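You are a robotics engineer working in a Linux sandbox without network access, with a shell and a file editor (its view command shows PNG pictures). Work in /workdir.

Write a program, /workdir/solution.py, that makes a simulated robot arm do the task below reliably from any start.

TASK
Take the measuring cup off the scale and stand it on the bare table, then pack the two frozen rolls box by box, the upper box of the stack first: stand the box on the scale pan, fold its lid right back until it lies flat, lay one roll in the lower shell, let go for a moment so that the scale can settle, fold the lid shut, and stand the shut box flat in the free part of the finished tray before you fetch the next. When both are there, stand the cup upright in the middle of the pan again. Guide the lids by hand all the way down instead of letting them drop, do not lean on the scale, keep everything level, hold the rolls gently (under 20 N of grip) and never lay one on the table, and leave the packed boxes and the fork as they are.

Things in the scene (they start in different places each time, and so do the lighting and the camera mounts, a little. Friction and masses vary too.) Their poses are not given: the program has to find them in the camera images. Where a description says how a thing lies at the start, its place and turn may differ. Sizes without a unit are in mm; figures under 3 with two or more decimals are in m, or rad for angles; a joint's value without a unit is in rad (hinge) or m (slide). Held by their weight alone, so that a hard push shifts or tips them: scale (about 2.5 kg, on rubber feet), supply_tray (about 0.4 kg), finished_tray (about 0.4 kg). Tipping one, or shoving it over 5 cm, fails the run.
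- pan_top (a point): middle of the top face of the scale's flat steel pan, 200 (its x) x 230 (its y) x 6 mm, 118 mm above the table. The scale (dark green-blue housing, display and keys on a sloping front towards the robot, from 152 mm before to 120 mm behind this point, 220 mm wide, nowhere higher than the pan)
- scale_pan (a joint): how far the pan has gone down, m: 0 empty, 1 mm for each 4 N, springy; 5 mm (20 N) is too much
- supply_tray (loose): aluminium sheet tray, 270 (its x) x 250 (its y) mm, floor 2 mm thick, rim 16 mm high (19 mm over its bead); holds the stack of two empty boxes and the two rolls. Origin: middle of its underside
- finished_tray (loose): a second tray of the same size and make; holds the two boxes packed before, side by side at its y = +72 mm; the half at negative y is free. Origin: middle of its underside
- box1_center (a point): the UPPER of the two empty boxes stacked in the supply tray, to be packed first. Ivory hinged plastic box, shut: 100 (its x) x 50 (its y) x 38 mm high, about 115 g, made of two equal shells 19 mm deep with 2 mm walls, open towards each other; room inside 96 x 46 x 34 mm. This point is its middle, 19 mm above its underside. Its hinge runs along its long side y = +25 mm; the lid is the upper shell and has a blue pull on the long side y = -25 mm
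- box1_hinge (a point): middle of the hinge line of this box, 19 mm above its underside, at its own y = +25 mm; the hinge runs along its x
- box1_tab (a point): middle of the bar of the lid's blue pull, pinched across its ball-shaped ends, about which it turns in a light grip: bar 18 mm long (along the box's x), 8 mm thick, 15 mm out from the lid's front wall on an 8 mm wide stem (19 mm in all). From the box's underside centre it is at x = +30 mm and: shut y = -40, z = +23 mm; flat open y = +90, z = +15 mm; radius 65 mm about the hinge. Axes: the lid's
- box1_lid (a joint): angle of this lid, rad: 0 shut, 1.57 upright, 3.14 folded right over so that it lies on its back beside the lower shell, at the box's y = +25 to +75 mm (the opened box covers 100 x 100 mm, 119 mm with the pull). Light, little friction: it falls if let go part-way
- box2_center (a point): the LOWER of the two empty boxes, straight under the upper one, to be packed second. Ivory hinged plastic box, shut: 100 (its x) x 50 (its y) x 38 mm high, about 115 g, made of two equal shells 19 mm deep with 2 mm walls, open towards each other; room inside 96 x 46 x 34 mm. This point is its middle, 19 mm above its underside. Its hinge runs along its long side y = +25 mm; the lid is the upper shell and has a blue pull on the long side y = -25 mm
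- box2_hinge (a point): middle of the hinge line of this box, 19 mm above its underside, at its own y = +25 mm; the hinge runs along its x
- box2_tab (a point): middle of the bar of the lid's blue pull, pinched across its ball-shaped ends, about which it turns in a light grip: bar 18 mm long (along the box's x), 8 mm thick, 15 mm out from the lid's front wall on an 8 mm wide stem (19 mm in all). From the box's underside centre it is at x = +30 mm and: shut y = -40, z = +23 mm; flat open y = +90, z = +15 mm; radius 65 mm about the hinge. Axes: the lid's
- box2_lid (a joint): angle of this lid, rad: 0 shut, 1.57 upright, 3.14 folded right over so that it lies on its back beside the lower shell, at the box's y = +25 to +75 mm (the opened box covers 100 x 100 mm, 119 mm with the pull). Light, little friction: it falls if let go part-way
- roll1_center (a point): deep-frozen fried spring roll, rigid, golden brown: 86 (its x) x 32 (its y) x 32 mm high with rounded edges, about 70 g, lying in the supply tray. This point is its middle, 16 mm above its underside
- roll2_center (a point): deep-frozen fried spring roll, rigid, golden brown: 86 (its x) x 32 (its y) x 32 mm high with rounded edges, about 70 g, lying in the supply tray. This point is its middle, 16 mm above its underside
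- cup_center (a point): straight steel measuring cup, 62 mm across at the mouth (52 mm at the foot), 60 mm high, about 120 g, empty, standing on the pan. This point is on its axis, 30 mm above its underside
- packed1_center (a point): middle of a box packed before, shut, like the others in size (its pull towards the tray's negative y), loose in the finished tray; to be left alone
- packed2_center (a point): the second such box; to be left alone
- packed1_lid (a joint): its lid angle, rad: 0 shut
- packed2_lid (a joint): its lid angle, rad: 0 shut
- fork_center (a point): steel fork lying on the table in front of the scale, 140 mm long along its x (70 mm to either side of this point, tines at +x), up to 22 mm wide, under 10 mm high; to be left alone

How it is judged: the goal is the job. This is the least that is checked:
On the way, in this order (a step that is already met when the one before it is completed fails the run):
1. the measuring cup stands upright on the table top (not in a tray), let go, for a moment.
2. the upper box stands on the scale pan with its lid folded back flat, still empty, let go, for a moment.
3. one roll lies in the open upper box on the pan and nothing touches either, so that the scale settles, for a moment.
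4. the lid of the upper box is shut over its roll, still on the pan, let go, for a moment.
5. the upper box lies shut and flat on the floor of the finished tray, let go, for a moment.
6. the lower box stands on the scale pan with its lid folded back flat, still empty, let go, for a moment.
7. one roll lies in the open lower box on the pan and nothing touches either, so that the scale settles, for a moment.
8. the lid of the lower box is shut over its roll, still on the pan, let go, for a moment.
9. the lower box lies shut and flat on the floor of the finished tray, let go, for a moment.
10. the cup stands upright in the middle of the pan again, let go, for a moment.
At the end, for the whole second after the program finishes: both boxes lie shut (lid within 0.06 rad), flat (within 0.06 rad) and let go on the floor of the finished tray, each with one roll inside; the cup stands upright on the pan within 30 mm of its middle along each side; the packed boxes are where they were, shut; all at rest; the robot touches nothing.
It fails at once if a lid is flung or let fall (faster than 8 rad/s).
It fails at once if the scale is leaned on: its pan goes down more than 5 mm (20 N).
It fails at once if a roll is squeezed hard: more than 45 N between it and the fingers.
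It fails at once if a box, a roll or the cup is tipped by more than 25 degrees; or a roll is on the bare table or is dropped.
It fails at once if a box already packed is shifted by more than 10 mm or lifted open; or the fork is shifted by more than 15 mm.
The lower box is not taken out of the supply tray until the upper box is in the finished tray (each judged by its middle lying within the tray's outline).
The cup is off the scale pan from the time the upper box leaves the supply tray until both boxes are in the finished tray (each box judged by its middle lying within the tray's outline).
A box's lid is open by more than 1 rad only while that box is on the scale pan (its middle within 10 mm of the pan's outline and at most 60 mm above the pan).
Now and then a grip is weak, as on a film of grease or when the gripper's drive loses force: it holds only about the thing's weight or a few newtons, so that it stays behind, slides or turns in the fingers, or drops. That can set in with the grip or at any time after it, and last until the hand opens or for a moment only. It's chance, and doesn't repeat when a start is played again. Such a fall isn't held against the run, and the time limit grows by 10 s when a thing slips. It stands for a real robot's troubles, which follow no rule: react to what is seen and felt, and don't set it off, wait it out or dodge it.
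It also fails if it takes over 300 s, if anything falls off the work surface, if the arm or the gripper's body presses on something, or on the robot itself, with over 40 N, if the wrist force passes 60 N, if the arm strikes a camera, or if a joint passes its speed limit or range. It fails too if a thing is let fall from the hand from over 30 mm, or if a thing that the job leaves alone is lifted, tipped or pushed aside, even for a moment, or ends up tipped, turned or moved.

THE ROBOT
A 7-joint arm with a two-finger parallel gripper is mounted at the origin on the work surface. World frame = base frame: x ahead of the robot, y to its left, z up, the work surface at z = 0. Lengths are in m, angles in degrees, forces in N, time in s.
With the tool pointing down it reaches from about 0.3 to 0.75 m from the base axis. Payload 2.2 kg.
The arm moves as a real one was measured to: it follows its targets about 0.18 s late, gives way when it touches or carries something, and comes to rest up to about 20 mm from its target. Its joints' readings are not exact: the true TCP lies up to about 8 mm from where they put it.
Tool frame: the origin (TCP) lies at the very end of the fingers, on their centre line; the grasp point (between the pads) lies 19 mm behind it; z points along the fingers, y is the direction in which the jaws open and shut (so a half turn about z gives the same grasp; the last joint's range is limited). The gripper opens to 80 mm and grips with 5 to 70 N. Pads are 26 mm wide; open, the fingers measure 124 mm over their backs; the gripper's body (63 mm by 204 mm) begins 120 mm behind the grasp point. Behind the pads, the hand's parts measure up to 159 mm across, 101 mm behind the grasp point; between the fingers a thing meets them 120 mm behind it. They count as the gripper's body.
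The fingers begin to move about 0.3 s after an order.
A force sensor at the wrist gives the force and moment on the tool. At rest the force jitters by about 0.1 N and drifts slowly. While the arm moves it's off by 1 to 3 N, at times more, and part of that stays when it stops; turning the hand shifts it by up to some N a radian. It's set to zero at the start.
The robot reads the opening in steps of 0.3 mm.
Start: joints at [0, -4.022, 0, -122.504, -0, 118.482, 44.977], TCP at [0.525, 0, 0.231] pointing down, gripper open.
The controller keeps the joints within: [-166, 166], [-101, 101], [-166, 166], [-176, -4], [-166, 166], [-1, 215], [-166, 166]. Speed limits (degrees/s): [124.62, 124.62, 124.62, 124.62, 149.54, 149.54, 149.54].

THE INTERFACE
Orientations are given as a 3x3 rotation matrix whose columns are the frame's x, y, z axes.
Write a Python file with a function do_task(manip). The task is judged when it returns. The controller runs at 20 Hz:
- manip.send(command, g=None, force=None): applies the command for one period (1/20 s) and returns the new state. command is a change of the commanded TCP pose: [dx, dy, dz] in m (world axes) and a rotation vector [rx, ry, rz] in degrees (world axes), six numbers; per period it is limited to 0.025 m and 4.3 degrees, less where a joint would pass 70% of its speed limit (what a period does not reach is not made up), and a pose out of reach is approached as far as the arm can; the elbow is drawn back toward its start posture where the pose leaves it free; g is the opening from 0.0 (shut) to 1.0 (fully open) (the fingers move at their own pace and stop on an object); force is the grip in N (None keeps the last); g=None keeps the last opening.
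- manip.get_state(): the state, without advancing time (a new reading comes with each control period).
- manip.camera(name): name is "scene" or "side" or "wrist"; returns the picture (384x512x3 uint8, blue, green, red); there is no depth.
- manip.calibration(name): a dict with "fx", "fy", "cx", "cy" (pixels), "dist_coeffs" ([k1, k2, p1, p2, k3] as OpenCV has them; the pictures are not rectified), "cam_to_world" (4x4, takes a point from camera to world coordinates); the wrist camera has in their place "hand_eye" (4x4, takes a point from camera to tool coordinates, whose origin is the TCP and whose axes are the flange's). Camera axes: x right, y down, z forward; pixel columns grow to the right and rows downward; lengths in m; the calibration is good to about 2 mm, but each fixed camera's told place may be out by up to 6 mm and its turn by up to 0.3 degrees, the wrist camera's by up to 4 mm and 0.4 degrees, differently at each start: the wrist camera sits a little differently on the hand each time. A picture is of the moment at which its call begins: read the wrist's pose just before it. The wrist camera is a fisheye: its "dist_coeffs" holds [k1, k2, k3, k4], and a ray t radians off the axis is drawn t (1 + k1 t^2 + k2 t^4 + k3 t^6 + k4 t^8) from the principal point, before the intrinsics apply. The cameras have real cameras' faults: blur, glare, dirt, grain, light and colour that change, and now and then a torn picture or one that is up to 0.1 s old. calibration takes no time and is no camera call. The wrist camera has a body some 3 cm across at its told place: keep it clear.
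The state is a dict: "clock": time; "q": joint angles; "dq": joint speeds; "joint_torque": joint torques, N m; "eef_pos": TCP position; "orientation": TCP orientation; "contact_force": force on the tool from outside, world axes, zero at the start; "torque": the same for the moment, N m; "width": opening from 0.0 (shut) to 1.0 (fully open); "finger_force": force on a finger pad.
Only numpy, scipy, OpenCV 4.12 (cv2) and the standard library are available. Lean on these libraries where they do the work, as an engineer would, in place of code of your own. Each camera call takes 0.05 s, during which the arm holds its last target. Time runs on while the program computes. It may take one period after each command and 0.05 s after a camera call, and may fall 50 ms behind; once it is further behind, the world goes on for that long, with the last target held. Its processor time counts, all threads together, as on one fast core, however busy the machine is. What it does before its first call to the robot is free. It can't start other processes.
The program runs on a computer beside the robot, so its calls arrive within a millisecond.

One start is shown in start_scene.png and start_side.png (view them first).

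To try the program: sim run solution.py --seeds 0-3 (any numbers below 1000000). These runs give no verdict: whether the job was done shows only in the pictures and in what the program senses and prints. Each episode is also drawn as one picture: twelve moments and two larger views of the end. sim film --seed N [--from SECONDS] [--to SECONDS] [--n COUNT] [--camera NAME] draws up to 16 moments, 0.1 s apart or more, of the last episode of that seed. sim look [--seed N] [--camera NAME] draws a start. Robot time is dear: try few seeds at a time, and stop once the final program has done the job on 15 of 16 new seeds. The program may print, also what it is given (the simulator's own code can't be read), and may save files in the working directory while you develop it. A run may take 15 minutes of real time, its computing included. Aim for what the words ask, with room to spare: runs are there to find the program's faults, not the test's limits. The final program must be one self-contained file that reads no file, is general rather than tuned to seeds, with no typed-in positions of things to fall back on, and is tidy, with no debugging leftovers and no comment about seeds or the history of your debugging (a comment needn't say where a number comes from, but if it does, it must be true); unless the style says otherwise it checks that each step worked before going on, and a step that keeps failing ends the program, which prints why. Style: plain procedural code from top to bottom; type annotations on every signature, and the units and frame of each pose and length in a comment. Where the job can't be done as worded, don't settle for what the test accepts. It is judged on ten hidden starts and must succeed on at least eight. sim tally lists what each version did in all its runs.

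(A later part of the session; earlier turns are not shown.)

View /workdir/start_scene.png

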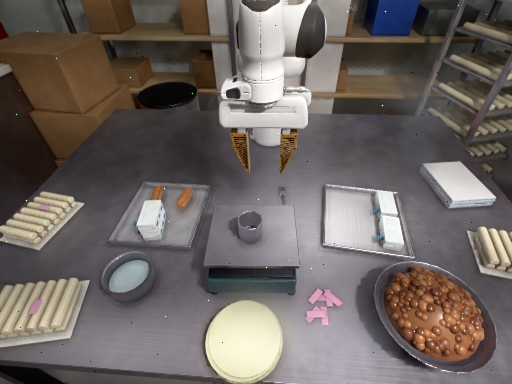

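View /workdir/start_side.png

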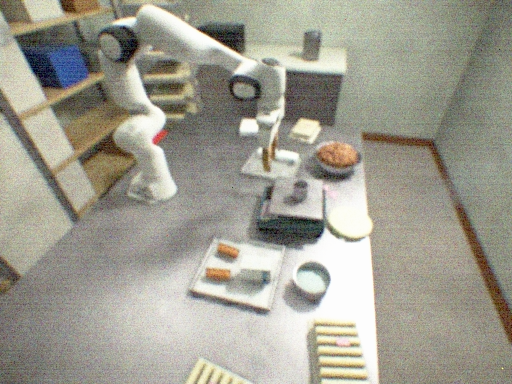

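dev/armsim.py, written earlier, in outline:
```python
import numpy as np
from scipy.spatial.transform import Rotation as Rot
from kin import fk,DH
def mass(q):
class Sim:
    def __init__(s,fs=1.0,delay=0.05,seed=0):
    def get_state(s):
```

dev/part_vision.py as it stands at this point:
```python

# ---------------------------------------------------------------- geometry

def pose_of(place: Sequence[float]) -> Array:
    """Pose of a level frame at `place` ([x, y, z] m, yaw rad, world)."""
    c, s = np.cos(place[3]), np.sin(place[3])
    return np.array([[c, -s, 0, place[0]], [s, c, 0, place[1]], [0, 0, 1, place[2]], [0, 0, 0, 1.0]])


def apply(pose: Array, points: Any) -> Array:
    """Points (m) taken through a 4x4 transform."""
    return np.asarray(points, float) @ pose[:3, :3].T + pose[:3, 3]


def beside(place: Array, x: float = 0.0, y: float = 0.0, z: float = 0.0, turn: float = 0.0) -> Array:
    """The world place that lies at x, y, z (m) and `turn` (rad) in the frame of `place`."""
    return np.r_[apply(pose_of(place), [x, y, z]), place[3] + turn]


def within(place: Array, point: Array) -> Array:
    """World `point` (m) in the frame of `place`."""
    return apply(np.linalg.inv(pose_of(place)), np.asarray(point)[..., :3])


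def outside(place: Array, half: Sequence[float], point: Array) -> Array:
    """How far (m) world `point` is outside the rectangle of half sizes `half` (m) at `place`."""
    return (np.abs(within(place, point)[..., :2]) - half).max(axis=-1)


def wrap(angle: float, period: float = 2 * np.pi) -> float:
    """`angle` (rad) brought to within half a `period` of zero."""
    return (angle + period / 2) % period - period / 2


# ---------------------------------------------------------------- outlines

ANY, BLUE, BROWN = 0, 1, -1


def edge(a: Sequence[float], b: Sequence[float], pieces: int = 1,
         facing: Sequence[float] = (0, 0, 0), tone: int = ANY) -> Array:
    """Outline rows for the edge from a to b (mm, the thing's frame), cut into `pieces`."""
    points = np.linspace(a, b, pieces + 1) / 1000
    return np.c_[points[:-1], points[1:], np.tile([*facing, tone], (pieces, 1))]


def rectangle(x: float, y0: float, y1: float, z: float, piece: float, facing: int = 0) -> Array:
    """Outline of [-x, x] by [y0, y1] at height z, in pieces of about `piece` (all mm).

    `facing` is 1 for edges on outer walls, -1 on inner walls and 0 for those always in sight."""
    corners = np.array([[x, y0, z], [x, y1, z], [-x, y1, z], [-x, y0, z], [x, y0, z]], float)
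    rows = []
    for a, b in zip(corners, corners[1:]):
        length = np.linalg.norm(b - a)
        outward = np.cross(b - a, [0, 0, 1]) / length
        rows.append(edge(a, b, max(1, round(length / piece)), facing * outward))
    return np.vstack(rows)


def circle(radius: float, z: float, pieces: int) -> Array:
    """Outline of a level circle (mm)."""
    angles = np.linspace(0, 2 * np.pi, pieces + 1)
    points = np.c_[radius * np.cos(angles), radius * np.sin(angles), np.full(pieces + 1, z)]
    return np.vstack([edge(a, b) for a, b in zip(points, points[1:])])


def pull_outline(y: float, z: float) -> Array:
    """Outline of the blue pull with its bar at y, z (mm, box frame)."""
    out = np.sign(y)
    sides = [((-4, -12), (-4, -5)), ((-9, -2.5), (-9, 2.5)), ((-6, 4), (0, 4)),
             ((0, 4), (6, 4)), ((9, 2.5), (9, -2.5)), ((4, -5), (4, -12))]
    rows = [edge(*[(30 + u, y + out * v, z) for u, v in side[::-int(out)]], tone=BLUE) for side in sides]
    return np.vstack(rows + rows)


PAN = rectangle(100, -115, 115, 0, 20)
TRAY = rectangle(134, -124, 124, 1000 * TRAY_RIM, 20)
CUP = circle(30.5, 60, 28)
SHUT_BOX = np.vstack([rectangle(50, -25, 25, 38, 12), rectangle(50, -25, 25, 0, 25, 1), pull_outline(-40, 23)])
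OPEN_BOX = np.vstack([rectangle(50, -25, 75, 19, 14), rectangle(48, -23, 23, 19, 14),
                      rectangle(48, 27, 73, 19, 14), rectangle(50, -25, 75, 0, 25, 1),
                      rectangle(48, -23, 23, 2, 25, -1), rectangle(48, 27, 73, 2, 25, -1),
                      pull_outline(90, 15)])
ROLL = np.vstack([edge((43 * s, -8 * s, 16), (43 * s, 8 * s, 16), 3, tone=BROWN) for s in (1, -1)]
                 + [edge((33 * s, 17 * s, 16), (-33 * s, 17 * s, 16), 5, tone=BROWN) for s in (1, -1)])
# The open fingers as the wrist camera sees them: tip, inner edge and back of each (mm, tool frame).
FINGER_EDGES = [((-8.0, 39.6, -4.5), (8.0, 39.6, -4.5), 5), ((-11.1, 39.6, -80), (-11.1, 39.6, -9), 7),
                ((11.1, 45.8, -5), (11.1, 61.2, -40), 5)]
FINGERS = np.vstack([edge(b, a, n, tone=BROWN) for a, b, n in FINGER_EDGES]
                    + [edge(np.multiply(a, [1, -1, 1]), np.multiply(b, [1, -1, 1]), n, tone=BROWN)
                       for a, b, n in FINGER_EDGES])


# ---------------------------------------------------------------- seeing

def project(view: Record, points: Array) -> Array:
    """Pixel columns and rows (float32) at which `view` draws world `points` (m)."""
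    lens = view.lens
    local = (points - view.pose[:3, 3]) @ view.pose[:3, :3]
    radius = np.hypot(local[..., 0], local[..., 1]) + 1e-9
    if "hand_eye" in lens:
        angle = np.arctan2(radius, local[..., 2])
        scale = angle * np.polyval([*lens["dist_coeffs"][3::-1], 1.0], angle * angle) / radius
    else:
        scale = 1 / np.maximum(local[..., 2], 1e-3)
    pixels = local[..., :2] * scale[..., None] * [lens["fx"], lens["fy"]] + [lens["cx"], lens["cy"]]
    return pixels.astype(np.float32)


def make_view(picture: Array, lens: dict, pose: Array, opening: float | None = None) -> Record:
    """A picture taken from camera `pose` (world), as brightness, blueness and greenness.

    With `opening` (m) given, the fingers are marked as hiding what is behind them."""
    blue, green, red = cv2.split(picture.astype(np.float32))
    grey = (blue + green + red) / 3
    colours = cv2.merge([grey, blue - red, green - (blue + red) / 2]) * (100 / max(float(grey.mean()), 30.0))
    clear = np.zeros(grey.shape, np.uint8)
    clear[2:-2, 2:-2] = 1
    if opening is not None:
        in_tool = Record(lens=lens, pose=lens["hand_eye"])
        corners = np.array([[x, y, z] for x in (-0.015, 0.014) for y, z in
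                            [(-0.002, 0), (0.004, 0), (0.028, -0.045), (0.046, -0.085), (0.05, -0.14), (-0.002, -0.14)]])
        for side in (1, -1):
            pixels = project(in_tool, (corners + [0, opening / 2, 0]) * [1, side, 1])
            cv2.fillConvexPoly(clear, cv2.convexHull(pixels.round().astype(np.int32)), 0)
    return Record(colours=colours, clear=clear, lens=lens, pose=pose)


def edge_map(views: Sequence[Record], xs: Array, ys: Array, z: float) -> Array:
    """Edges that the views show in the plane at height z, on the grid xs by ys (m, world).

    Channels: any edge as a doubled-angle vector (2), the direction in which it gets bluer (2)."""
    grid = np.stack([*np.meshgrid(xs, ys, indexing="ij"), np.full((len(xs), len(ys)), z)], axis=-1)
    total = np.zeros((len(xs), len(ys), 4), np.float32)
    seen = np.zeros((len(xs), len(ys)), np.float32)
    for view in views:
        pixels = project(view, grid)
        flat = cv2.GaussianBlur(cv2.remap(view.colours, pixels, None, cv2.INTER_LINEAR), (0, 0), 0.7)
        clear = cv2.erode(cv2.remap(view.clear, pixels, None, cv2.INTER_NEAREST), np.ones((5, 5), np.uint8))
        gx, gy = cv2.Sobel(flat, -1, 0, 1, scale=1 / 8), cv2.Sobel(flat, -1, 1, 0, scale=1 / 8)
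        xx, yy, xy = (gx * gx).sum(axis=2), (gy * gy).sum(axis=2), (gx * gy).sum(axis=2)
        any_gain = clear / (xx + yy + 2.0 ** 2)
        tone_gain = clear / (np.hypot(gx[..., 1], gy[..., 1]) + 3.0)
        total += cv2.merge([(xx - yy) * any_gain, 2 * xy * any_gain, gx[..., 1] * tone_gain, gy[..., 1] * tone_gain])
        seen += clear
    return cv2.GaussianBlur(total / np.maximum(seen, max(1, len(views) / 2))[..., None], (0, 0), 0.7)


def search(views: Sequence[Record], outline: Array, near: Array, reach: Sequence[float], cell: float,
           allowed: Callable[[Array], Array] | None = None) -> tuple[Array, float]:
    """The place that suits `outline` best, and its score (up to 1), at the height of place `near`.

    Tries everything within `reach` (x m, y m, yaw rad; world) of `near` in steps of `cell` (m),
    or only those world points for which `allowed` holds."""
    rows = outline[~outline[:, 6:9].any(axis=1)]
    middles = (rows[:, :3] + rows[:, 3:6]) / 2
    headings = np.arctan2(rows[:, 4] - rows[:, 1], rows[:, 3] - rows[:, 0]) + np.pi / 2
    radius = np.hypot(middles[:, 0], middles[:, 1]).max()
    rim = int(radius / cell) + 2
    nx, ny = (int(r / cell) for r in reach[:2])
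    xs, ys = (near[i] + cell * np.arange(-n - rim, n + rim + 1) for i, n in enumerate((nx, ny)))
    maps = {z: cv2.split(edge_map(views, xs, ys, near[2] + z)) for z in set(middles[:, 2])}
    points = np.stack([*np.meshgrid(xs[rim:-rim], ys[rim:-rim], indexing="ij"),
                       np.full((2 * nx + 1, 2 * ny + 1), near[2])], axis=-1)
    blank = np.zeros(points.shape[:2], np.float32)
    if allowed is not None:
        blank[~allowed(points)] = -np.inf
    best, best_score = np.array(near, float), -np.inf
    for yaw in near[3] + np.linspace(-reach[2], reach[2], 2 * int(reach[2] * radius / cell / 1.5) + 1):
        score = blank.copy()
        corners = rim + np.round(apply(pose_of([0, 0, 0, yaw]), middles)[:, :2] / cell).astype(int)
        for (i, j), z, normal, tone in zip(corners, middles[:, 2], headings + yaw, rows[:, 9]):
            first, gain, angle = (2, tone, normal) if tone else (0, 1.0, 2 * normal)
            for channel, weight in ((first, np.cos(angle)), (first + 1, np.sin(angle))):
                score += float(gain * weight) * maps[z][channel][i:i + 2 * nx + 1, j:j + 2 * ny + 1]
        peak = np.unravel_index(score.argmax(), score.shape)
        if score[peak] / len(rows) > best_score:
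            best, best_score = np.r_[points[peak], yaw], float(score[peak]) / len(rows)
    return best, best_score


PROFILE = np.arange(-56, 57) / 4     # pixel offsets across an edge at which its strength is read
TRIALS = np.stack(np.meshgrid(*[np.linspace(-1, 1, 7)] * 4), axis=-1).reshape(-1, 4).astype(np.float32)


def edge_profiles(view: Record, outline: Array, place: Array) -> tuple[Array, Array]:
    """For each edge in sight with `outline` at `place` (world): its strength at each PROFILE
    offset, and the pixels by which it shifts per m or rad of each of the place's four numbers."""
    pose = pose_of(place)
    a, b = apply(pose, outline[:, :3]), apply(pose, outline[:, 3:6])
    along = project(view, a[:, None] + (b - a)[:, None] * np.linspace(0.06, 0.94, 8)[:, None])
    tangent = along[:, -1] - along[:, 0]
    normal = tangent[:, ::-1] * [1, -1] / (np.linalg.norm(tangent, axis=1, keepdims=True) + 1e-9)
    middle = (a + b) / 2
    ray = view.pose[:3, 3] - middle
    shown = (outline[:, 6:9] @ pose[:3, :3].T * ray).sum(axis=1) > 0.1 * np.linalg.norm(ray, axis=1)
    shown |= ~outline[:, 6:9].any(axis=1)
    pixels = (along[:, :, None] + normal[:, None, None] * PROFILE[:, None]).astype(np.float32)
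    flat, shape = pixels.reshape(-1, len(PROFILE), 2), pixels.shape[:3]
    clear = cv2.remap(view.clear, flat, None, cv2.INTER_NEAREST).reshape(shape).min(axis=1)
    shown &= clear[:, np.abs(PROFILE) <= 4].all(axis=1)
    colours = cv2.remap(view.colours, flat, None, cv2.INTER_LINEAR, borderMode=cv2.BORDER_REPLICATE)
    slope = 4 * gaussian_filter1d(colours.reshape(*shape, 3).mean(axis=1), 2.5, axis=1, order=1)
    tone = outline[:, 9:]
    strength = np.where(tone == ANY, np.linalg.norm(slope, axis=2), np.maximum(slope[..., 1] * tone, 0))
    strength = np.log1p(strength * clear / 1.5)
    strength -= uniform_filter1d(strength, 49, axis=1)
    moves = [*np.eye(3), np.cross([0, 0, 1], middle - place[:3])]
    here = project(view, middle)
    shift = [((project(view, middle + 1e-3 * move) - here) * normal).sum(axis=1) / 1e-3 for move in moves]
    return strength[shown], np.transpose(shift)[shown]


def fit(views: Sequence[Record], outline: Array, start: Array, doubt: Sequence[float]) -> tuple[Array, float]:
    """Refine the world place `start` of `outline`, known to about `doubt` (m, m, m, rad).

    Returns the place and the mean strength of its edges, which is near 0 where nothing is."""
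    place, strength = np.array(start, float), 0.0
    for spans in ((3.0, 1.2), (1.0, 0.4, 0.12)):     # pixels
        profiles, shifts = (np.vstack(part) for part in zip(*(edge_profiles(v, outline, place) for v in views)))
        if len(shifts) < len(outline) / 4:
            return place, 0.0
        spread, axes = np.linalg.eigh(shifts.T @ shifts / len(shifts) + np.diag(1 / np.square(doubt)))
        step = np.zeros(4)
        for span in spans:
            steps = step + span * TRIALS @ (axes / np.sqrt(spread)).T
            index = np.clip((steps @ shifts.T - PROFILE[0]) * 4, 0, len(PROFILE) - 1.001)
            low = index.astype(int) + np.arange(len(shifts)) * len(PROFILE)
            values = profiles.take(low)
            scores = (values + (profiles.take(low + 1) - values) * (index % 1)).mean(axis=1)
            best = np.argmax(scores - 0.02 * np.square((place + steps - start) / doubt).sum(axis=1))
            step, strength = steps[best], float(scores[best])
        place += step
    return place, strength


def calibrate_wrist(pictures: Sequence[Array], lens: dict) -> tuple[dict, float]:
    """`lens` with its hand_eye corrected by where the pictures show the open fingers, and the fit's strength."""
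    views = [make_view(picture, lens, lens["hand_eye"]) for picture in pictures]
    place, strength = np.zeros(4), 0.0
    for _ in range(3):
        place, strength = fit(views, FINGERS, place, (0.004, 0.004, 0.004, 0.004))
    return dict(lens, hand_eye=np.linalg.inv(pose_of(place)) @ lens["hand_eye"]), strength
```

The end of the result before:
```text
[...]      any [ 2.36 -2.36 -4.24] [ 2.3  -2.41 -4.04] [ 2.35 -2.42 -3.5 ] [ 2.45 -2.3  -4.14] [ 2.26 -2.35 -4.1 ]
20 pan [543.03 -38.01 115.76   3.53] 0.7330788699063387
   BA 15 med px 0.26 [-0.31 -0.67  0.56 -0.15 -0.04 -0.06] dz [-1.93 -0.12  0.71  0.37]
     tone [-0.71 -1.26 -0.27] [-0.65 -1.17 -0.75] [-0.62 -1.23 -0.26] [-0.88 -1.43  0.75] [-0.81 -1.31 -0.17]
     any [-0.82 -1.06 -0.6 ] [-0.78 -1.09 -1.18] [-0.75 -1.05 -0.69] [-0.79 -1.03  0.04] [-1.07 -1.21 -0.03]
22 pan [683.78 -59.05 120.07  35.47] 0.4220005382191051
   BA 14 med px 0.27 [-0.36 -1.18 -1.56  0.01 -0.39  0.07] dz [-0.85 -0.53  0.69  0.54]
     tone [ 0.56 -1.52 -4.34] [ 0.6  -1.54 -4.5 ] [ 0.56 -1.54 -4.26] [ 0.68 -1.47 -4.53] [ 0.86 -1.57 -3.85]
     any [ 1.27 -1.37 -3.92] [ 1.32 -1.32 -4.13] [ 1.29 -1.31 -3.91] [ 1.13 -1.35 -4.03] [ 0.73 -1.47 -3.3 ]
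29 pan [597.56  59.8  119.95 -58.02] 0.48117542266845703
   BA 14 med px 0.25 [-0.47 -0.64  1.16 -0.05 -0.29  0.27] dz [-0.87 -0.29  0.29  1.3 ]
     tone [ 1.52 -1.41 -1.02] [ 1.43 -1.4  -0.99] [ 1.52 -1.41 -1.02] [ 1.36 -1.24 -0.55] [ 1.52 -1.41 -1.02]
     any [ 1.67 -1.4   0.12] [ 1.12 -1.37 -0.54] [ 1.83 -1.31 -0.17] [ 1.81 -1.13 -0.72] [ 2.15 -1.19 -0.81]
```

```bash
cd /workdir; python3 - <<'E'
s=open('dev/part_vision.py').read()
a=s.index('FINGER_EDGES =');b=s.index('FINGERS =')
s=s[:a]+'''FINGER_EDGES = [((-6.5, 39.6, -4.2), (9.5, 39.6, -4.2), 5), ((-9.6, 39.6, -80), (-9.6, 39.6, -9), 7),
                ((12.6, 45.8, -4.7), (12.6, 61.2, -39.7), 5)]
'''+s[b:]
s=s.replace('''    place, strength = np.zeros(4), 0.0
    for _ in range(3):
        place, strength = fit(views, FINGERS, place, (0.004, 0.004, 0.004, 0.004))
''','''    place = np.zeros(4)
    for _ in range(3):
        place, _ = fit(views, FINGERS, place, (0.004, 0.004, 0.004, 0.004))
    colourless = np.c_[FINGERS[:, :9], np.full(len(FINGERS), ANY)]     # brightness is sharper than colour
    place, strength = fit(views, colourless, place, (0.002, 0.002, 0.002, 0.002))
''')
s=s.replace("CUP = circle(30.5, 60, 28)","CUP = np.vstack([circle(30.5, 60, 28), circle(24.5, 2, 12)])")
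open('dev/part_vision.py','w').write(s)
E
cat > dev/part_motion.py <<'E'


# ---------------------------------------------------------------- moving the arm

PERIOD = 0.05
# Modified Denavit-Hartenberg rows (a m, d m, alpha rad), and the way on to the flange and TCP (m).
LINKS = [(0, 0.333, 0), (0, 0, -np.pi / 2), (0, 0.316, np.pi / 2), (0.0825, 0, np.pi / 2),
         (-0.0825, 0.384, -np.pi / 2), (0, 0, np.pi / 2), (0.088, 0, np.pi / 2)]
TO_FLANGE, TO_TCP = 0.107, 0.3123
START_JOINTS = np.radians([0, -4.022, 0, -122.504, 0, 118.482, 44.977])
# Measured on this arm: what its joint readings lack (rad), and a model of how it follows a target.
READING_ERROR = np.radians([-0.31, -0.09, 0.26, 0.06, 1.17, 0.07, 0.32])
JOINT_SPRING = np.diag([40.0, 30, 50, 25, 35, 25, 10])        # N m / rad
FLANGE_SPRING = np.diag([400.0, 400, 400, 15, 15, 15])        # N / m, N m / rad
JOINT_FRICTION = np.array([0.3, 1.0, 0.3, 0.9, 0.72, 0.72, 0.4])   # N m
JOINT_SAG = np.array([0, -2.3, 0, 0.63, 0.2, 0.04, 0.07])     # N m


class Setback(Exception):
    """A step went wrong in a way that a new look and a new try may mend."""


class GiveUp(Exception):
    """The job cannot go on."""


def kinematics(joints: Array, length: float = TO_TCP) -> tuple[Array, Array]:
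    """World pose and 6x7 Jacobian of the tool frame `length` (m) past the wrist, for `joints` (rad)."""
    pose, axes, origins = np.eye(4), [], []
    for (a, d, alpha), angle in zip(LINKS, joints):
        ca, sa, c, s = np.cos(alpha), np.sin(alpha), np.cos(angle), np.sin(angle)
        pose = pose @ [[c, -s, 0, a], [s * ca, c * ca, -sa, -d * sa], [s * sa, c * sa, ca, d * ca], [0, 0, 0, 1]]
        axes.append(pose[:3, 2])
        origins.append(pose[:3, 3])
    pose = pose @ pose_of([0, 0, length, -START_JOINTS[6]])
    return pose, np.hstack([np.cross(axes, pose[:3, 3] - origins), axes]).T


def gap(a: Array, b: Array) -> Array:
    """The change from pose b to pose a: [m, rotation vector in rad], world axes."""
    return np.r_[a[:3, 3] - b[:3, 3], Rotation.from_matrix(a[:3, :3] @ b[:3, :3].T).as_rotvec()]


def changed(pose: Array, change: Array) -> Array:
    """`pose` after a `change` of [m, rotation vector in rad], world axes."""
    result = np.eye(4)
    result[:3, :3] = Rotation.from_rotvec(change[3:]).as_matrix() @ pose[:3, :3]
    result[:3, 3] = pose[:3, 3] + change[:3]
    return result


def raised(pose: Array, z: float) -> Array:
    """`pose` moved straight up or down to world height z (m)."""
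    return changed(pose, np.array([0, 0, z - pose[2, 3], 0, 0, 0]))


def hand_at(place: Sequence[float]) -> Array:
    """The world pose of a hand that points down with its TCP and x axis as `place` has them."""
    return pose_of(place) @ np.diag([1.0, -1, -1, 1])


def hand_yaw(yaw: float) -> float:
    """Of `yaw` (rad, world) and its half turn, the one well inside the last joint's range."""
    return wrap(yaw - 0.5, np.pi) + 0.5


def read(robot: Record, state: dict) -> None:
    """Take in a new state: the hand's world pose, the opening (m) and the force on the tool (N)."""
    robot.state = state
    robot.pose, robot.jacobian = kinematics(np.radians(state["q"]) + READING_ERROR)
    robot.twist = robot.jacobian @ np.radians(state["dq"])     # m/s, rad/s
    robot.opening = state["width"] * FULL_OPENING
    robot.forces = robot.forces[-9:] + [np.array(state["contact_force"])]


def connect(manip: Any) -> Record:
    """The record of everything that the program keeps about the robot."""
    robot = Record(manip=manip, lens=manip.calibration("wrist"), forces=[], commanded=kinematics(START_JOINTS)[0],
                   friction=np.zeros(7), drift=np.zeros(6), fingers=(1.0, None), held=None, load=0.0)
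    read(robot, manip.get_state())
    robot.path = [robot.pose] * 6
    return robot


def send(robot: Record, change: Array) -> None:
    """Spend one period on a `change` of the commanded pose (m, rad; world); notice a lost grip."""
    robot.commanded = changed(robot.commanded, change)
    read(robot, robot.manip.send(np.r_[change[:3], np.degrees(change[3:])], *robot.fingers))
    if robot.held is not None and robot.opening < robot.held - 0.004:
        robot.held, robot.load = None, 0.0
        raise Setback("it slipped out of the fingers")


def follow(robot: Record, wanted: Array) -> None:
    """Spend one period steering to world pose `wanted`, which the hand reaches three periods later.

    The command is led past `wanted` by what the arm's springs need against friction and weight."""
    path = robot.path = robot.path[-5:] + [wanted]
    joints, jacobian = np.radians(robot.state["q"]), robot.jacobian
    inverse, flange = np.linalg.pinv(jacobian), kinematics(joints, TO_FLANGE)[1]
    stride = gap(path[-1], path[-2])
    speed = max(np.linalg.norm(stride[:3]), np.linalg.norm(gap(path[-5], path[-6])[:3])) / PERIOD
    error = gap(path[-4], robot.pose) + 0.12 * (gap(path[-3], path[-5]) / (2 * PERIOD) - robot.twist)
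    error /= 1 + (speed / 0.15) ** 2
    robot.friction = np.clip(robot.friction + inverse @ (stride + 0.165 * error) / 0.0017, -1, 1)
    robot.drift += 0.01 * error
    torque = JOINT_FRICTION * (0.82 * robot.friction + 0.2 * np.clip(inverse @ error / 0.004, -1, 1))
    torque += JOINT_SAG + robot.load * jacobian[2]
    lead = jacobian @ np.linalg.solve(JOINT_SPRING + flange.T @ FLANGE_SPRING @ flange, torque)
    lead += robot.drift + 0.25 * error + 0.2 * stride + 4 * (stride - gap(path[-2], path[-3]))
    change = gap(changed(wanted, lead + gap(kinematics(joints)[0], robot.pose)), robot.commanded)
    send(robot, change / max(1.0, np.linalg.norm(change[:3]) / 0.024, np.linalg.norm(change[3:]) / 0.072,
                             np.abs(inverse @ change).max() / 0.07))


def halt(robot: Record) -> None:
    """Drop the rest of a move and stay where the hand is."""
    robot.path = [robot.pose] * 6
    robot.friction = np.zeros(7)
    for _ in range(3):
        follow(robot, robot.path[-1])


def sweep(robot: Record, pose_at: Callable[[float], Array], seconds: float, limit: float = 10.0) -> None:
    """Lead the hand through world poses pose_at(0..1), easing in and out; stop at a force of `limit` (N)."""
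    before = np.median(robot.forces, axis=0)
    count = max(int(np.ceil(seconds / PERIOD)), 4)
    for u in np.arange(1, count + 1) / count:
        follow(robot, pose_at(u * u * (3 - 2 * u)))
        if np.linalg.norm(np.mean(robot.forces[-2:], axis=0) - before) > limit:
            halt(robot)
            raise Setback("the hand met something on its way")


def move(robot: Record, goal: Array, speed: float = 0.28, limit: float = 10.0) -> None:
    """Go straight to world pose `goal` at a mean `speed` (m/s) at most."""
    start = robot.path[-1]
    change = gap(goal, start)
    distance, angle = np.linalg.norm(change[:3]), np.linalg.norm(change[3:])
    if distance > 1e-4 or angle > 1e-3:
        seconds = max(distance / speed, np.sqrt(distance / 0.2), angle / 0.88, np.sqrt(angle / 0.8))
        sweep(robot, lambda u: changed(start, u * change), seconds, limit)


def travel(robot: Record, goal: Array, height: float) -> None:
    """Go to world pose `goal`, crossing over with the TCP at `height` (m, world) or higher."""
    move(robot, raised(robot.path[-1], max(robot.path[-1][2, 3], height)))
    move(robot, raised(goal, max(goal[2, 3], height)))
    move(robot, goal)


def settle(robot: Record, tolerance: float = 0.0007) -> None:
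    """Stay with the last wanted pose until the TCP rests within `tolerance` (m) of it, 1.5 s at most."""
    for count in range(30):
        follow(robot, robot.path[-1])
        near = np.linalg.norm(robot.pose[:3, 3] - robot.path[-1][:3, 3]) < tolerance * (1 + count / 20)
        if count >= 3 and near and np.linalg.norm(robot.twist[:3]) < 0.005:
            return


def pause(robot: Record, seconds: float) -> None:
    """Leave the command as it is for `seconds`."""
    for _ in range(round(seconds / PERIOD)):
        send(robot, np.zeros(6))


def touch_down(robot: Record, expected: float, past: float, press: float) -> bool:
    """Lower the hand until something bears `press` (N); False if nothing does.

    That is expected at TCP height `expected` (m, world) and sought down to `past` (m) below it."""
    free = np.median(robot.forces[-6:], axis=0)[2]
    speed, waited = 0.0, 0
    while waited < 8:
        z = robot.path[-1][2, 3]
        speed = min(speed + 0.008, float(np.clip(2.5 * (z - expected), 0.010, 0.040)))     # m/s
        waited += z <= expected - past + 1e-6
        follow(robot, raised(robot.path[-1], max(z - speed * PERIOD, expected - past)))
        push = np.mean(robot.forces[-2:], axis=0)[2] - free
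        stalled = -robot.twist[2] < 0.6 * speed
        if (push > press and stalled) or push > press + 3:
            halt(robot)
            return True
    return False


def open_to(robot: Record, opening: float) -> None:
    """Order the fingers to `opening` (m) without waiting for them."""
    robot.held, robot.load = None, 0.0
    robot.fingers = (min(opening / FULL_OPENING, 1.0), robot.fingers[1])


def release(robot: Record, opening: float) -> None:
    """Open the fingers to `opening` (m) and wait until they are there."""
    open_to(robot, opening)
    for count in range(30):
        pause(robot, PERIOD)
        if count >= 7 and robot.opening > opening - 0.001:
            return


def grip(robot: Record, width: float, force: float) -> None:
    """Close the fingers with `force` (N) on something that should be `width` (m) across."""
    robot.fingers = (0.0, force)
    openings = []
    while len(openings) < 40 and (len(openings) < 11 or np.ptp(openings[-4:]) > 0.0004):
        pause(robot, PERIOD)
        openings.append(robot.opening)
    if abs(robot.opening - width) > 0.005:
        raise Setback(f"the fingers shut to {1000 * robot.opening:.0f} mm, not {1000 * width:.0f} mm")
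    robot.held = robot.opening


def photograph(robot: Record) -> Record:
    """Bring the hand to rest and return the wrist camera's view; two pictures are averaged."""
    settle(robot, 0.003)
    pause(robot, 0.15)
    read(robot, robot.manip.get_state())
    picture = np.mean([robot.manip.camera("wrist") for _ in range(2)], axis=0)
    view = make_view(picture, robot.lens, robot.pose @ robot.lens["hand_eye"], robot.opening)
    view.picture = picture
    return view
E
cat > dev/part_task.py <<'E'


# ---------------------------------------------------------------- finding things

TRIES = 4
CLEAR_HEIGHT = 0.205      # m, world: a TCP this high passes over everything, the cup on the pan too
SEEN = 0.45               # edge strength from which a fit is believed
# Where the camera looks from: shift (m, along the hand's x and y) and lean (rad, about the same axes).
VIEWPOINTS = [(0.0, -0.05, 0.0, 0.0), (0.0, 0.0, 0.0, 0.0), (0.0, 0.0, 0.0, -0.3), (0.0, 0.0, 0.3, 0.2)]


def make_thing(kind: str, place: Array) -> Record:
    """What the program knows of a cup, box or roll at world `place`.

    width, top and the fingertips' height `hold` (above its underside) in m; force and weight in N;
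    `symmetry` is the turn (rad) after which it is the same again."""
    outline, width, top, hold, force, weight, symmetry = {
        "cup": (CUP, CUP_WIDTH, CUP_HEIGHT, 0.026, 20.0, 1.2, 0.0),
        "box": (SHUT_BOX, BOX_WIDTH, BOX_HEIGHT, 0.007, 20.0, 1.1, 2 * np.pi),
        "roll": (ROLL, ROLL_WIDTH, ROLL_WIDTH, 0.010, 12.0, 0.7, np.pi)}[kind]
    return Record(kind=kind, place=place, outline=outline, width=width, top=top, hold=hold, force=force,
                  weight=weight, symmetry=symmetry)


def need(score: float, least: float, what: str) -> None:
    """End the program unless the `score` with which `what` was seen is at least `least`."""
    if not score >= least:
        raise GiveUp(f"cannot find {what} (score {score:.2f})")


def survey(robot: Record) -> Record:
    """Look over the table from above; return the world places of the pan and trays, and the things."""
    start = robot.pose
    pictures = [photograph(robot)]
    for forward in (-0.11, 0.03):     # m from the start pose
        move(robot, hand_at([start[0, 3] + forward, start[1, 3], 0.41, 0.0]))
        pictures.append(photograph(robot))
    told = robot.lens["hand_eye"]
    robot.lens, strength = calibrate_wrist([view.picture for view in pictures], robot.lens)
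    need(strength, SEEN, "the fingers in the wrist camera's picture")
    wrist = [make_view(view.picture, robot.lens, view.pose @ np.linalg.inv(told) @ robot.lens["hand_eye"],
                       FULL_OPENING) for view in pictures]
    lens = robot.manip.calibration("scene")
    views = wrist + [make_view(robot.manip.camera("scene"), lens, lens["cam_to_world"])]

    middle, reach = np.array([0.525, 0, 0, 0]), (0.225, 0.52, 0.5)     # all that the arm reaches
    first, _ = search(views[1:], TRAY, middle, reach, 0.003)
    second, score = search(views[1:], TRAY, middle, reach, 0.003, lambda p: outside(first, TRAY_HALF, p) > 0.11)
    need(score, 0.25, "two trays")
    pan, score = search(views, PAN, beside(middle, z=PAN_HEIGHT), reach, 0.003,
                        lambda p: np.minimum(outside(first, TRAY_HALF, p), outside(second, TRAY_HALF, p)) > 0.09)
    need(score, 0.2, "the scale's pan")
    pan[[0, 1, 3]] = fit(wrist, PAN, pan, (0.003, 0.003, 0.002, 0.03))[0][[0, 1, 3]]
    cup, score = search(wrist, CUP, pan, (0.12, 0.12, 0.0), 0.002, lambda p: outside(pan, PAN_HALF, p) < -0.01)
    need(score, 0.2, "the cup")

    def best_in(tray: Array, outline: Array, z: float, allowed: Callable[[Array], Array]) -> tuple[Array, float]:
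        """The best world place in `tray` for `outline`, standing z (m) above the tray's floor."""
        return search(wrist[1:], outline, beside(tray, z=TRAY_FLOOR + z), (0.13, 0.13, np.pi), 0.0025,
                      lambda p: (outside(tray, TRAY_HALF, p) < -0.015) & allowed(p))

    def anywhere(points: Array) -> Array:
        """True for all world points."""
        return np.ones(points.shape[:-1], bool)

    found = [(*best_in(tray, ROLL, 0.0, anywhere), tray) for tray in (first, second)]
    (_, _, finished), (roll, score, supply) = sorted(found, key=lambda item: item[1])
    other, score = best_in(supply, ROLL, 0.0, lambda p: outside(roll, (0.07, 0.028), p) > 0)
    need(score, 0.4, "two rolls")
    upper, score = best_in(supply, SHUT_BOX, BOX_HEIGHT, anywhere)
    need(score, 0.2, "the stack of boxes")

    def packed_score(tray: Array) -> float:
        """How well two boxes show at the positive y of world place `tray`."""
        return sum(search(wrist[1:], SHUT_BOX, beside(tray, x, 0.072, TRAY_FLOOR), (0.02, 0.012, 0.1), 0.002)[1]
                   for x in (-0.057, 0.057))

    finished = max([finished, beside(finished, turn=np.pi)], key=packed_score)
    scene = Record(pan=pan, supply=supply, finished=finished, overview=wrist[1], cup=make_thing("cup", cup),
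                   boxes=[make_thing("box", upper), make_thing("box", beside(upper, z=-BOX_HEIGHT))],
                   rolls=[make_thing("roll", roll), make_thing("roll", other)])
    return scene


def bare_spot(scene: Record) -> Array:
    """A world place on the table for the cup: within reach, clear of everything, and plain to see."""
    xs, ys = np.arange(0.12, 0.5, 0.004), np.arange(-0.5, 0.5, 0.004)
    points = np.stack([*np.meshgrid(xs, ys, indexing="ij"), np.zeros((len(xs), len(ys)))], axis=-1)
    room = np.minimum.reduce([outside(scene.supply, TRAY_HALF, points), outside(scene.finished, TRAY_HALF, points),
                              outside(beside(scene.pan, -0.14), (0.26, 0.16), points)])   # the scale, the fork before it
    edges = edge_map([scene.overview], xs, ys, 0.0)
    clutter = cv2.blur(np.hypot(edges[..., 0], edges[..., 1]), (25, 25))
    radius = np.hypot(points[..., 0], points[..., 1])
    merit = np.minimum(room, 0.085) - 0.05 * clutter - 0.05 * np.linalg.norm(points - scene.pan[:3], axis=-1)
    merit[(radius < 0.35) | (radius > 0.5) | (room < 0.05)] = -np.inf
    if not np.isfinite(merit.max()):
        raise GiveUp("there is no free spot on the table for the cup")
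    return np.r_[points[np.unravel_index(merit.argmax(), merit.shape)], 0.0]


def look_at(robot: Record, target: Array, yaw: float, viewpoint: Sequence[float]) -> Record:
    """The view of world point `target` (m) from one of the VIEWPOINTS, the hand turned to `yaw` (rad)."""
    x, y, lean_x, lean_y = viewpoint
    above = max(0.07, PAN_HEIGHT + 0.025 - target[2]) + 0.1 * np.hypot(lean_x, lean_y)     # m
    frame = pose_of([*target, yaw]) @ changed(np.eye(4), np.array([0, 0, 0, lean_x, lean_y, 0]))
    goal = frame @ hand_at([x - 0.062, y, above, 0.0])
    far = np.linalg.norm(goal[:2, 3] - robot.path[-1][:2, 3]) > 0.16
    travel(robot, goal, CLEAR_HEIGHT if far else min(goal[2, 3], target[2] + 0.025))
    return photograph(robot)


def inspect(robot: Record, outlines: Sequence[Array], guess: Array, yaw: float,
            reach: float = 0.02, turn: float = 0.3) -> tuple[int, Array, list[Record]]:
    """Look closely for one of `outlines` within `reach` (m) and `turn` (rad) of world place `guess`.

    The hand is turned to `yaw` (rad). Returns which outline is there, its place, and the views."""
    corners = outlines[0][:, :3]
    target = apply(pose_of(guess), [*(corners.min(axis=0) + corners.max(axis=0))[:2] / 2, corners[:, 2].max()])
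    views = [look_at(robot, target, yaw, VIEWPOINTS[0])]
    for viewpoint in VIEWPOINTS[1:]:
        views.append(look_at(robot, target, yaw, viewpoint))
        fits = [locate(views, outline, guess, reach, turn) for outline in outlines]
        best = int(np.argmax([strength for _, strength in fits]))
        if fits[best][1] >= SEEN:
            return best, fits[best][0], views
    raise Setback("it is not to be seen where it should be")


def locate(views: Sequence[Record], outline: Array, guess: Array, reach: float, turn: float) -> tuple[Array, float]:
    """World place and edge strength of `outline` within `reach` (m) and `turn` (rad) of place `guess`."""
    place, _ = search(views, outline, guess, (reach, reach, turn), 0.0015)
    place, strength = fit(views, outline, place, (0.003, 0.003, 0.002, 0.04 if turn else 1e-4))
    place[2] = guess[2]
    return place, strength


def find_again(robot: Record, scene: Record, thing: Record) -> None:
    """Search from high up around thing.place (world), on every surface it may have come to rest on."""
    spot = thing.place[:3]
    views = []
    for x, y in ((-0.10, -0.04), (0.0, 0.04)):     # m, world axes
        radius = np.hypot(spot[0] + x, spot[1] + y)
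        reached = (spot[:2] + [x, y]) * np.clip(radius, 0.33, 0.66) / radius
        travel(robot, hand_at([*reached, 0.33, 0.0]), CLEAR_HEIGHT)
        views.append(photograph(robot))
    others = [t.place for t in scene.boxes + scene.rolls if t.kind == thing.kind and t is not thing]
    if thing.kind == "box":
        others += [beside(scene.finished, x, 0.072, TRAY_FLOOR) for x in (-0.057, 0.057)]
    candidates = []
    for z in {TRAY_FLOOR, PAN_HEIGHT, thing.rested}:
        def allowed(points: Array) -> Array:
            """Which world points at this height have something under them and no like thing on them."""
            fits = (outside(scene.pan, PAN_HALF, points) < 0) == (z > PAN_HEIGHT - 0.01)
            for other in others:
                if abs(other[2] - z) < 0.01:
                    fits &= outside(other, (0.07, 0.8 * thing.width), points) > 0
            return fits
        place, score = search(views, thing.outline, np.r_[spot[:2], z, 0.0], (0.2, 0.2, thing.symmetry / 2), 0.0025, allowed)
        if np.isfinite(score):
            candidates.append((score, place))
    score, place = max(candidates, key=lambda item: item[0])
    if score < 0.25:
        raise Setback(f"the {thing.kind} is lost from sight")
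    thing.place = place
    if place[2] == TRAY_FLOOR and min(outside(tray, TRAY_HALF, place) for tray in (scene.supply, scene.finished)) > 0:
        thing.place[2] = 0.0


# ---------------------------------------------------------------- handling things

PINCH_DEPTH = 0.005       # m from the fingertips to the pull's bar
PINCH_OFFSET = 0.0012     # m by which the pads keep farther from the lid's wall than the bar is
FOLD_LEAN = 0.78          # rad: the hand leans with the lid, so that the pads' corners miss its wall


def grasp_yaw(thing: Record) -> float:
    """The hand's yaw (rad, world) for gripping `thing`."""
    return hand_yaw(thing.place[3]) if thing.symmetry else 0.0


def refresh(robot: Record, thing: Record) -> None:
    """Measure thing.place (world) from close by."""
    thing.place = inspect(robot, [thing.outline], thing.place, grasp_yaw(thing), turn=0.3 if thing.symmetry else 0.0)[1]


def back_off(robot: Record) -> None:
    """After a setback: set down whatever is still held, let go and withdraw upwards."""
    halt(robot)
    if robot.held is not None:
        try:
            touch_down(robot, robot.pose[2, 3] - 0.25, 0.0, 2.0)
        except Setback:
            halt(robot)
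    release(robot, min(robot.opening + 0.008, FULL_OPENING))
    move(robot, raised(robot.path[-1], robot.pose[2, 3] + 0.05), 0.1, 25.0)
    release(robot, FULL_OPENING)


def pick_up(robot: Record, thing: Record) -> Array:
    """Grip `thing` across its middle; return the hand's place in the thing's frame."""
    yaw = grasp_yaw(thing)
    goal = hand_at([*thing.place[:2], thing.place[2] + thing.hold, yaw])
    open_to(robot, thing.width + 0.018)
    move(robot, raised(goal, thing.place[2] + thing.top + 0.012))
    settle(robot, 0.0015)
    move(robot, goal, 0.06, 5.0)
    settle(robot)
    grip(robot, thing.width, thing.force)
    robot.load, thing.rested = thing.weight, thing.place[2]
    along = within(thing.place, robot.pose[:3, 3])
    return np.array([along[0] if thing.symmetry else 0.0, 0.0, along[2], yaw - thing.place[3] if thing.symmetry else 0.0])


def carry(robot: Record, thing: Record, hold: Array, target: Array) -> None:
    """Carry `thing`, held with the hand at `hold` in its frame, to above world place `target`."""
    goal = beside(target, *hold)
    if abs(wrap(goal[3] - hand_yaw(goal[3]))) > 1:
        target[3] += np.pi
        goal = beside(target, *hold)
    over_scale = PAN_HEIGHT + 0.03 + hold[2] + (0.015 if thing.kind == "roll" else 0.0)
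    travel(robot, hand_at(goal + [0, 0, 0.035, 0]), over_scale)
    settle(robot, 0.001)


def set_down(robot: Record, thing: Record, hold: Array, target: Array) -> float:
    """Lower `thing` onto world place `target` and let go; return how much too early (m) it touched."""
    expected = target[2] + hold[2]
    if not touch_down(robot, expected, 0.008, 1.8):
        raise Setback("nothing bore it where it should stand")
    early = robot.pose[2, 3] - expected
    thing.place, thing.rested = target.copy(), target[2]
    release(robot, robot.opening + (0.004 if thing.kind == "roll" else 0.014))
    move(robot, raised(robot.path[-1], target[2] + thing.top + 0.015), 0.1)
    open_to(robot, FULL_OPENING)
    return early


def transfer(robot: Record, scene: Record, thing: Record, aim: Callable[[], Array],
             confirm: Callable[[Array], None], measured: bool = False) -> None:
    """Move `thing` to the world place aim(); confirm(place) must raise Setback if it is not there.

    `measured` says that thing.place comes from a close look just taken."""
    lost = False
    for _ in range(TRIES):
        try:
            if lost:
                find_again(robot, scene, thing)
            if lost or not measured:
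                refresh(robot, thing)
            target = aim()
            hold = pick_up(robot, thing)
            try:
                carry(robot, thing, hold, target)
                photograph(robot)
            finally:
                thing.place[:2] = robot.pose[:2, 3]
            early = set_down(robot, thing, hold, target)
            report(robot, f"early {early*1000:.1f}")
            confirm(target)
            return
        except Setback as reason:
            report(robot, f"moving the {thing.kind}: {reason}")
            back_off(robot)
            lost = True
    raise GiveUp(f"the {thing.kind} could not be moved in {TRIES} tries")


def pull_position(box: Array, angle: float) -> Array:
    """World position (m) of the pull's bar for a box at world place `box`, its lid open by `angle` (rad)."""
    return apply(pose_of(box), HINGE + Rotation.from_rotvec([-angle, 0, 0]).apply(PULL_ARM))


def lid_yaw(box: Record) -> float:
    """The hand's yaw (rad, world) for pinching the pull of `box`."""
    return hand_yaw(box.place[3] + np.pi / 2)


def swing_lid(robot: Record, box: Record, start: float, end: float) -> None:
    """Pinch the pull, lead the lid from angle `start` until it rests at `end` (rad), and let go."""
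    place = box.place
    outward = pose_of(place)[:3, 1] * -np.cos(start)
    axis = pose_of(place)[:3, 0] * -np.sign(end - start)
    pinch = hand_at([*(pull_position(place, start) + PINCH_OFFSET * outward - [0, 0, PINCH_DEPTH]), lid_yaw(box)])
    open_to(robot, PULL_LENGTH + 0.016)
    move(robot, raised(pinch, place[2] + BOX_HEIGHT + 0.008))
    settle(robot, 0.001)
    move(robot, pinch, 0.05, 5.0)
    settle(robot, 0.0005)
    grip(robot, PULL_LENGTH, 5.0)
    photograph(robot)
    bar_to_tcp = pinch[:3, 3] - pull_position(place, start)

    def pose_at(u: float) -> Array:
        """The hand's world pose when the share u of the swing is done."""
        lean = Rotation.from_rotvec(axis * FOLD_LEAN * u)
        position = pull_position(place, start + u * (end - start)) + lean.apply(bar_to_tcp)
        return changed(pinch, np.r_[position - pinch[:3, 3], lean.as_rotvec()])

    sweep(robot, lambda u: pose_at(0.975 * u), 3.5, 8.0)
    settle(robot, 0.0015)
    t = touch_down(robot, pose_at(1.0)[2, 3], 0.004, 1.2)
    report(robot, f"lid touch {t} early {1000*(robot.pose[2,3]-pose_at(1.0)[2,3]):.1f}")
    photograph(robot)
    release(robot, PULL_LENGTH + 0.014)
    move(robot, robot.path[-1] @ pose_of([0, 0, -0.045, 0]), 0.1)
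    open_to(robot, FULL_OPENING)


def check_lid(robot: Record, box: Record, expect_open: bool, yaw: float) -> tuple[bool, list[Record]]:
    """Measure box.place (world) with the hand turned to `yaw` (rad); return whether it is open, and the views."""
    outlines = [OPEN_BOX, SHUT_BOX] if expect_open else [SHUT_BOX, OPEN_BOX]
    which, box.place, views = inspect(robot, outlines, box.place, yaw, 0.03, 0.5)
    return outlines[which] is OPEN_BOX, views


def fold_lid(robot: Record, box: Record, to_open: bool) -> None:
    """Fold the lid of `box`, just measured from the pinching side, open or shut, and see that it is."""
    angles = (0.0, np.pi) if to_open else (np.pi, 0.0)
    for attempt in range(TRIES):
        try:
            if attempt == 0 or check_lid(robot, box, not to_open, lid_yaw(box))[0] != to_open:
                swing_lid(robot, box, *angles)
            if check_lid(robot, box, to_open, grasp_yaw(box))[0] == to_open:
                return
            raise Setback("it has not gone over")
        except Setback as reason:
            report(robot, f"folding the lid: {reason}")
            back_off(robot)
    raise GiveUp(f"the lid could not be folded in {TRIES} tries")


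# ---------------------------------------------------------------- the job

def report(robot: Record, text: str) -> None:
    """Print `text` with the time."""
    print(f"{robot.state['clock']:6.1f} s  {text}")


def require_near(place: Array, target: Array, half: Sequence[float]) -> None:
    """Raise Setback unless world `place` is within `half` (m, along x and y) of world place `target`."""
    if outside(target, half, place) > 0:
        raise Setback("it has come to rest away from its place")


def stand(robot: Record, scene: Record, thing: Record, target: Array, measured: bool = False) -> None:
    """Stand the cup or a shut box at world place `target` and see that it is there."""
    def confirm(place: Array) -> None:
        """The thing must show at world `place`."""
        refresh(robot, thing)
        require_near(thing.place, place, (0.010, 0.010))

    transfer(robot, scene, thing, target.copy, confirm, measured)


def pack(robot: Record, scene: Record, box: Record, roll: Record, slot: Array) -> None:
    """Pack `roll` into `box` on the scale and stand the box at world place `slot`."""
    def box_on_pan(place: Array) -> None:
        """The shut box must show at world `place`."""
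        check_lid(robot, box, False, lid_yaw(box))
        require_near(box.place, place, (0.02, 0.02))

    def roll_in_box(_: Array) -> None:
        """The roll must show inside the lower shell."""
        views = check_lid(robot, box, True, lid_yaw(box))[1]
        roll.place, strength = locate(views, ROLL, beside(box.place, z=BOX_FLOOR), 0.02, 0.3)
        if strength < SEEN:
            raise Setback("it is not in the box")
        require_near(roll.place, box.place, (0.0065, 0.009))

    transfer(robot, scene, box, lambda: beside(scene.pan, -0.02, -0.025), box_on_pan)
    report(robot, "box on the pan")
    fold_lid(robot, box, True)
    report(robot, "lid open")
    transfer(robot, scene, roll, lambda: beside(box.place, z=BOX_FLOOR), roll_in_box)
    scene.rolls.remove(roll)
    box.weight += roll.weight
    report(robot, "roll in the box")
    fold_lid(robot, box, False)
    report(robot, "lid shut")
    stand(robot, scene, box, slot, measured=True)
    report(robot, "box in the finished tray")


def do_task(manip: Any) -> None:
    """Clear the scale, pack both rolls, and put the cup back."""
    robot = connect(manip)
    try:
        scene = survey(robot)
        stand(robot, scene, scene.cup, bare_spot(scene))
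        report(robot, "cup on the table")
        for box, roll, x in zip(scene.boxes, list(scene.rolls), (0.062, -0.062)):
            pack(robot, scene, box, roll, beside(scene.finished, x, -0.044, TRAY_FLOOR))
        stand(robot, scene, scene.cup, np.r_[scene.pan[:3], 0.0])
        report(robot, "cup back on the pan: done")
    except (GiveUp, Setback) as reason:
        report(robot, f"stopped: {reason}")
E
sed -i 's/weight=weight, symmetry=symmetry)/weight=weight, symmetry=symmetry, rested=place[2])/; s/    scene.rolls.remove(roll)/    scene.rolls = [other for other in scene.rolls if other is not roll]/; s/, NoReturn//' dev/part_task.py dev/part_head.py
cat > dev/rec_tail.py <<'E'


# ---- development recorder (not part of the solution)
import pickle as _pk, time as _tm, traceback as _tb
_REC=dict(log=[],views=[],calls=[],notes=[])
_send,_photo,_locate,_report,_do,_survey=send,photograph,locate,report,do_task,survey
def send(robot,change):
    try:_send(robot,change)
    finally:
        s=robot.state;_REC['log'].append(dict(t=s['clock'],q=s['q'],p=robot.pose[:3,3],want=robot.path[-4][:3,3],F=s['contact_force'],M=s['torque'],w=robot.opening,ff=s['finger_force'],held=robot.held or 0,vz=robot.twist[2]))
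def photograph(robot):
    v=_photo(robot);v.n=len(_REC['views']);_REC['views'].append(dict(t=robot.state['clock'],pic=v.picture.round().astype(np.uint8),hand=robot.pose,lens=robot.lens,w=robot.opening,held=robot.held));return v
def locate(views,outline,guess,*a,**k):
    r=_locate(views,outline,guess,*a,**k);nm=[n for n in('CUP','SHUT_BOX','OPEN_BOX','ROLL') if globals()[n] is outline][0]
    _REC['calls'].append((nm,[v.n for v in views],guess.copy(),r[0].copy(),r[1],a));return r
def report(robot,text):
    _REC['notes'].append((robot.state['clock'],text));_report(robot,text)
def survey(robot):
    sc=_survey(robot);_REC['scene']={k:getattr(sc,k).copy() for k in('pan','supply','finished')};_REC['scene'].update(cup=sc.cup.place.copy(),box=sc.boxes[0].place.copy(),r1=sc.rolls[0].place.copy(),r2=sc.rolls[1].place.copy());_REC['lens']=robot.lens;return sc
def do_task(manip):
    try:_do(manip)
    except Exception:print(_tb.format_exc())
    _pk.dump(_REC,open('/workdir/dev/data/rec_%d.pkl'%_tm.time_ns(),'wb'))
E
cat > dev/build.sh <<'E'
cd /workdir; cat dev/part_head.py dev/part_vision.py dev/part_motion.py dev/part_task.py > solution.py; cat solution.py dev/rec_tail.py > dev/rec.py
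E
cat > dev/go.sh <<'E'
cd /workdir; sh dev/build.sh
for s in "$@"; do sim run dev/rec.py --seeds $s | grep -v '^1 run'; mv dev/data/rec_*.pkl dev/data/r$s.pkl; done
E
sh dev/build.sh
cat > dev/t1.py <<'E'
# offline: survey logic on stored pictures + fold reachability in the arm model
import sys,pickle,numpy as np,time
sys.path[:0]=['dev','.']
import solution as S
from armsim import Sim
np.set_printoptions(precision=3,suppress=True,linewidth=170)
for px,py,yw in ((.70,.12,.2),(.70,-.13,-.2),(.5,.12,-.2),(.5,-.13,.2)):
    m=Sim(delay=.085);m.calibration=lambda n:None
    r=S.connect(m);box=S.make_thing('box',S.beside(np.array([px,py,.118,yw]),-.02,-.025));Q=[];E=[]
    f=S.follow
    def ff(robot,w): f(robot,w);Q.append(robot.state['q']);E.append(np.linalg.norm(robot.pose[:3,3]-robot.path[-4][:3,3]))
    S.follow=ff;S.grip=lambda *a:None;S.release=lambda *a:None;S.photograph=lambda r:None
    for ang in ((0,np.pi),(np.pi,0)):
        S.move(r,S.hand_at([px,py-.06,.22,S.lid_yaw(box)]));n=len(E);S.swing_lid(r,box,*ang);print(np.round(np.array(E[n:])[::8]*1e3,1))
    S.follow=f;print(np.min(Q,0),np.max(Q,0))
E
python3 dev/t1.py
```

```text
  10.6 s  lid touch False early -4.9
[2.3 2.3 2.3 0.7 1.8 1.5 1.7 1.8 1.4 1.7 1.7 2.  2.3 2.1 2.3 1.9 1.5 1.6 0.6 1.8 1.4 1.5 1.5]
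  19.4 s  lid touch False early -3.3
[9.4 1.1 3.7 0.9 2.  1.1 0.8 2.1 1.  1.6 2.4 2.6 2.5 1.5 1.2 0.9 2.1 1.8 1.1 2.2]
[ -14.916   -3.982   -5.234 -122.504  -39.53    84.834  -73.746] [ 34.556  58.305   7.882 -46.345  34.271 118.483  44.977]
   9.8 s  lid touch False early -5.2
[8.1 3.3 2.4 1.8 1.4 1.4 1.1 1.1 1.  1.1 1.3 2.  2.4 2.8 2.6 1.8 1.4 0.9 2.  1.7 1.7 1.6]
  19.8 s  lid touch False early -3.6
[18.1  5.   3.9  1.4  0.6  1.8  0.8  0.7  1.2  1.4  0.9  1.3  1.9  2.5  2.5  2.3  1.5  1.2  0.6  2.6  0.9  0.8  2.3]
[ -35.513   -3.982   -6.367 -122.504  -37.94    85.719  -73.604] [ 14.414  57.996   7.592 -47.306  35.628 118.483  44.977]
   9.1 s  lid touch False early -4.1
[0.5 2.  1.4 1.1 1.1 1.  0.8 1.6 1.4 3.  4.3 5.  4.3 2.9 1.4 1.8 0.7 0.7 1.  0.9]
  18.0 s  lid touch False early -3.9
[11.1  2.8  6.1  1.   1.2  0.5  2.   1.9  2.6  4.4  3.3  1.3  0.9  1.6  1.7  0.7  0.5  0.7  0.4  2.6]
[  -8.705   -6.903  -14.707 -137.231  -32.074   82.845  -86.548] [ 34.107  36.479   7.291 -81.615  54.266 133.062  44.977]
   9.0 s  lid touch False early -4.2
[0.9 3.2 1.9 0.3 0.9 0.6 1.4 2.8 2.2 2.7 1.1 0.7 1.2 1.7 1.6 0.9 1.  1.  1.9]
  17.8 s  lid touch False early -3.7
[14.1  1.8  4.6  0.8  0.9  0.3  0.7  0.5  1.2  2.7  4.   4.2  3.5  1.5  1.5  1.   1.9  0.7  0.9  2.3]
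[ -33.423   -9.128  -17.106 -138.134  -58.208   81.58  -101.225] [  9.026  36.947  12.248 -80.457  29.708 134.214  44.977]
```

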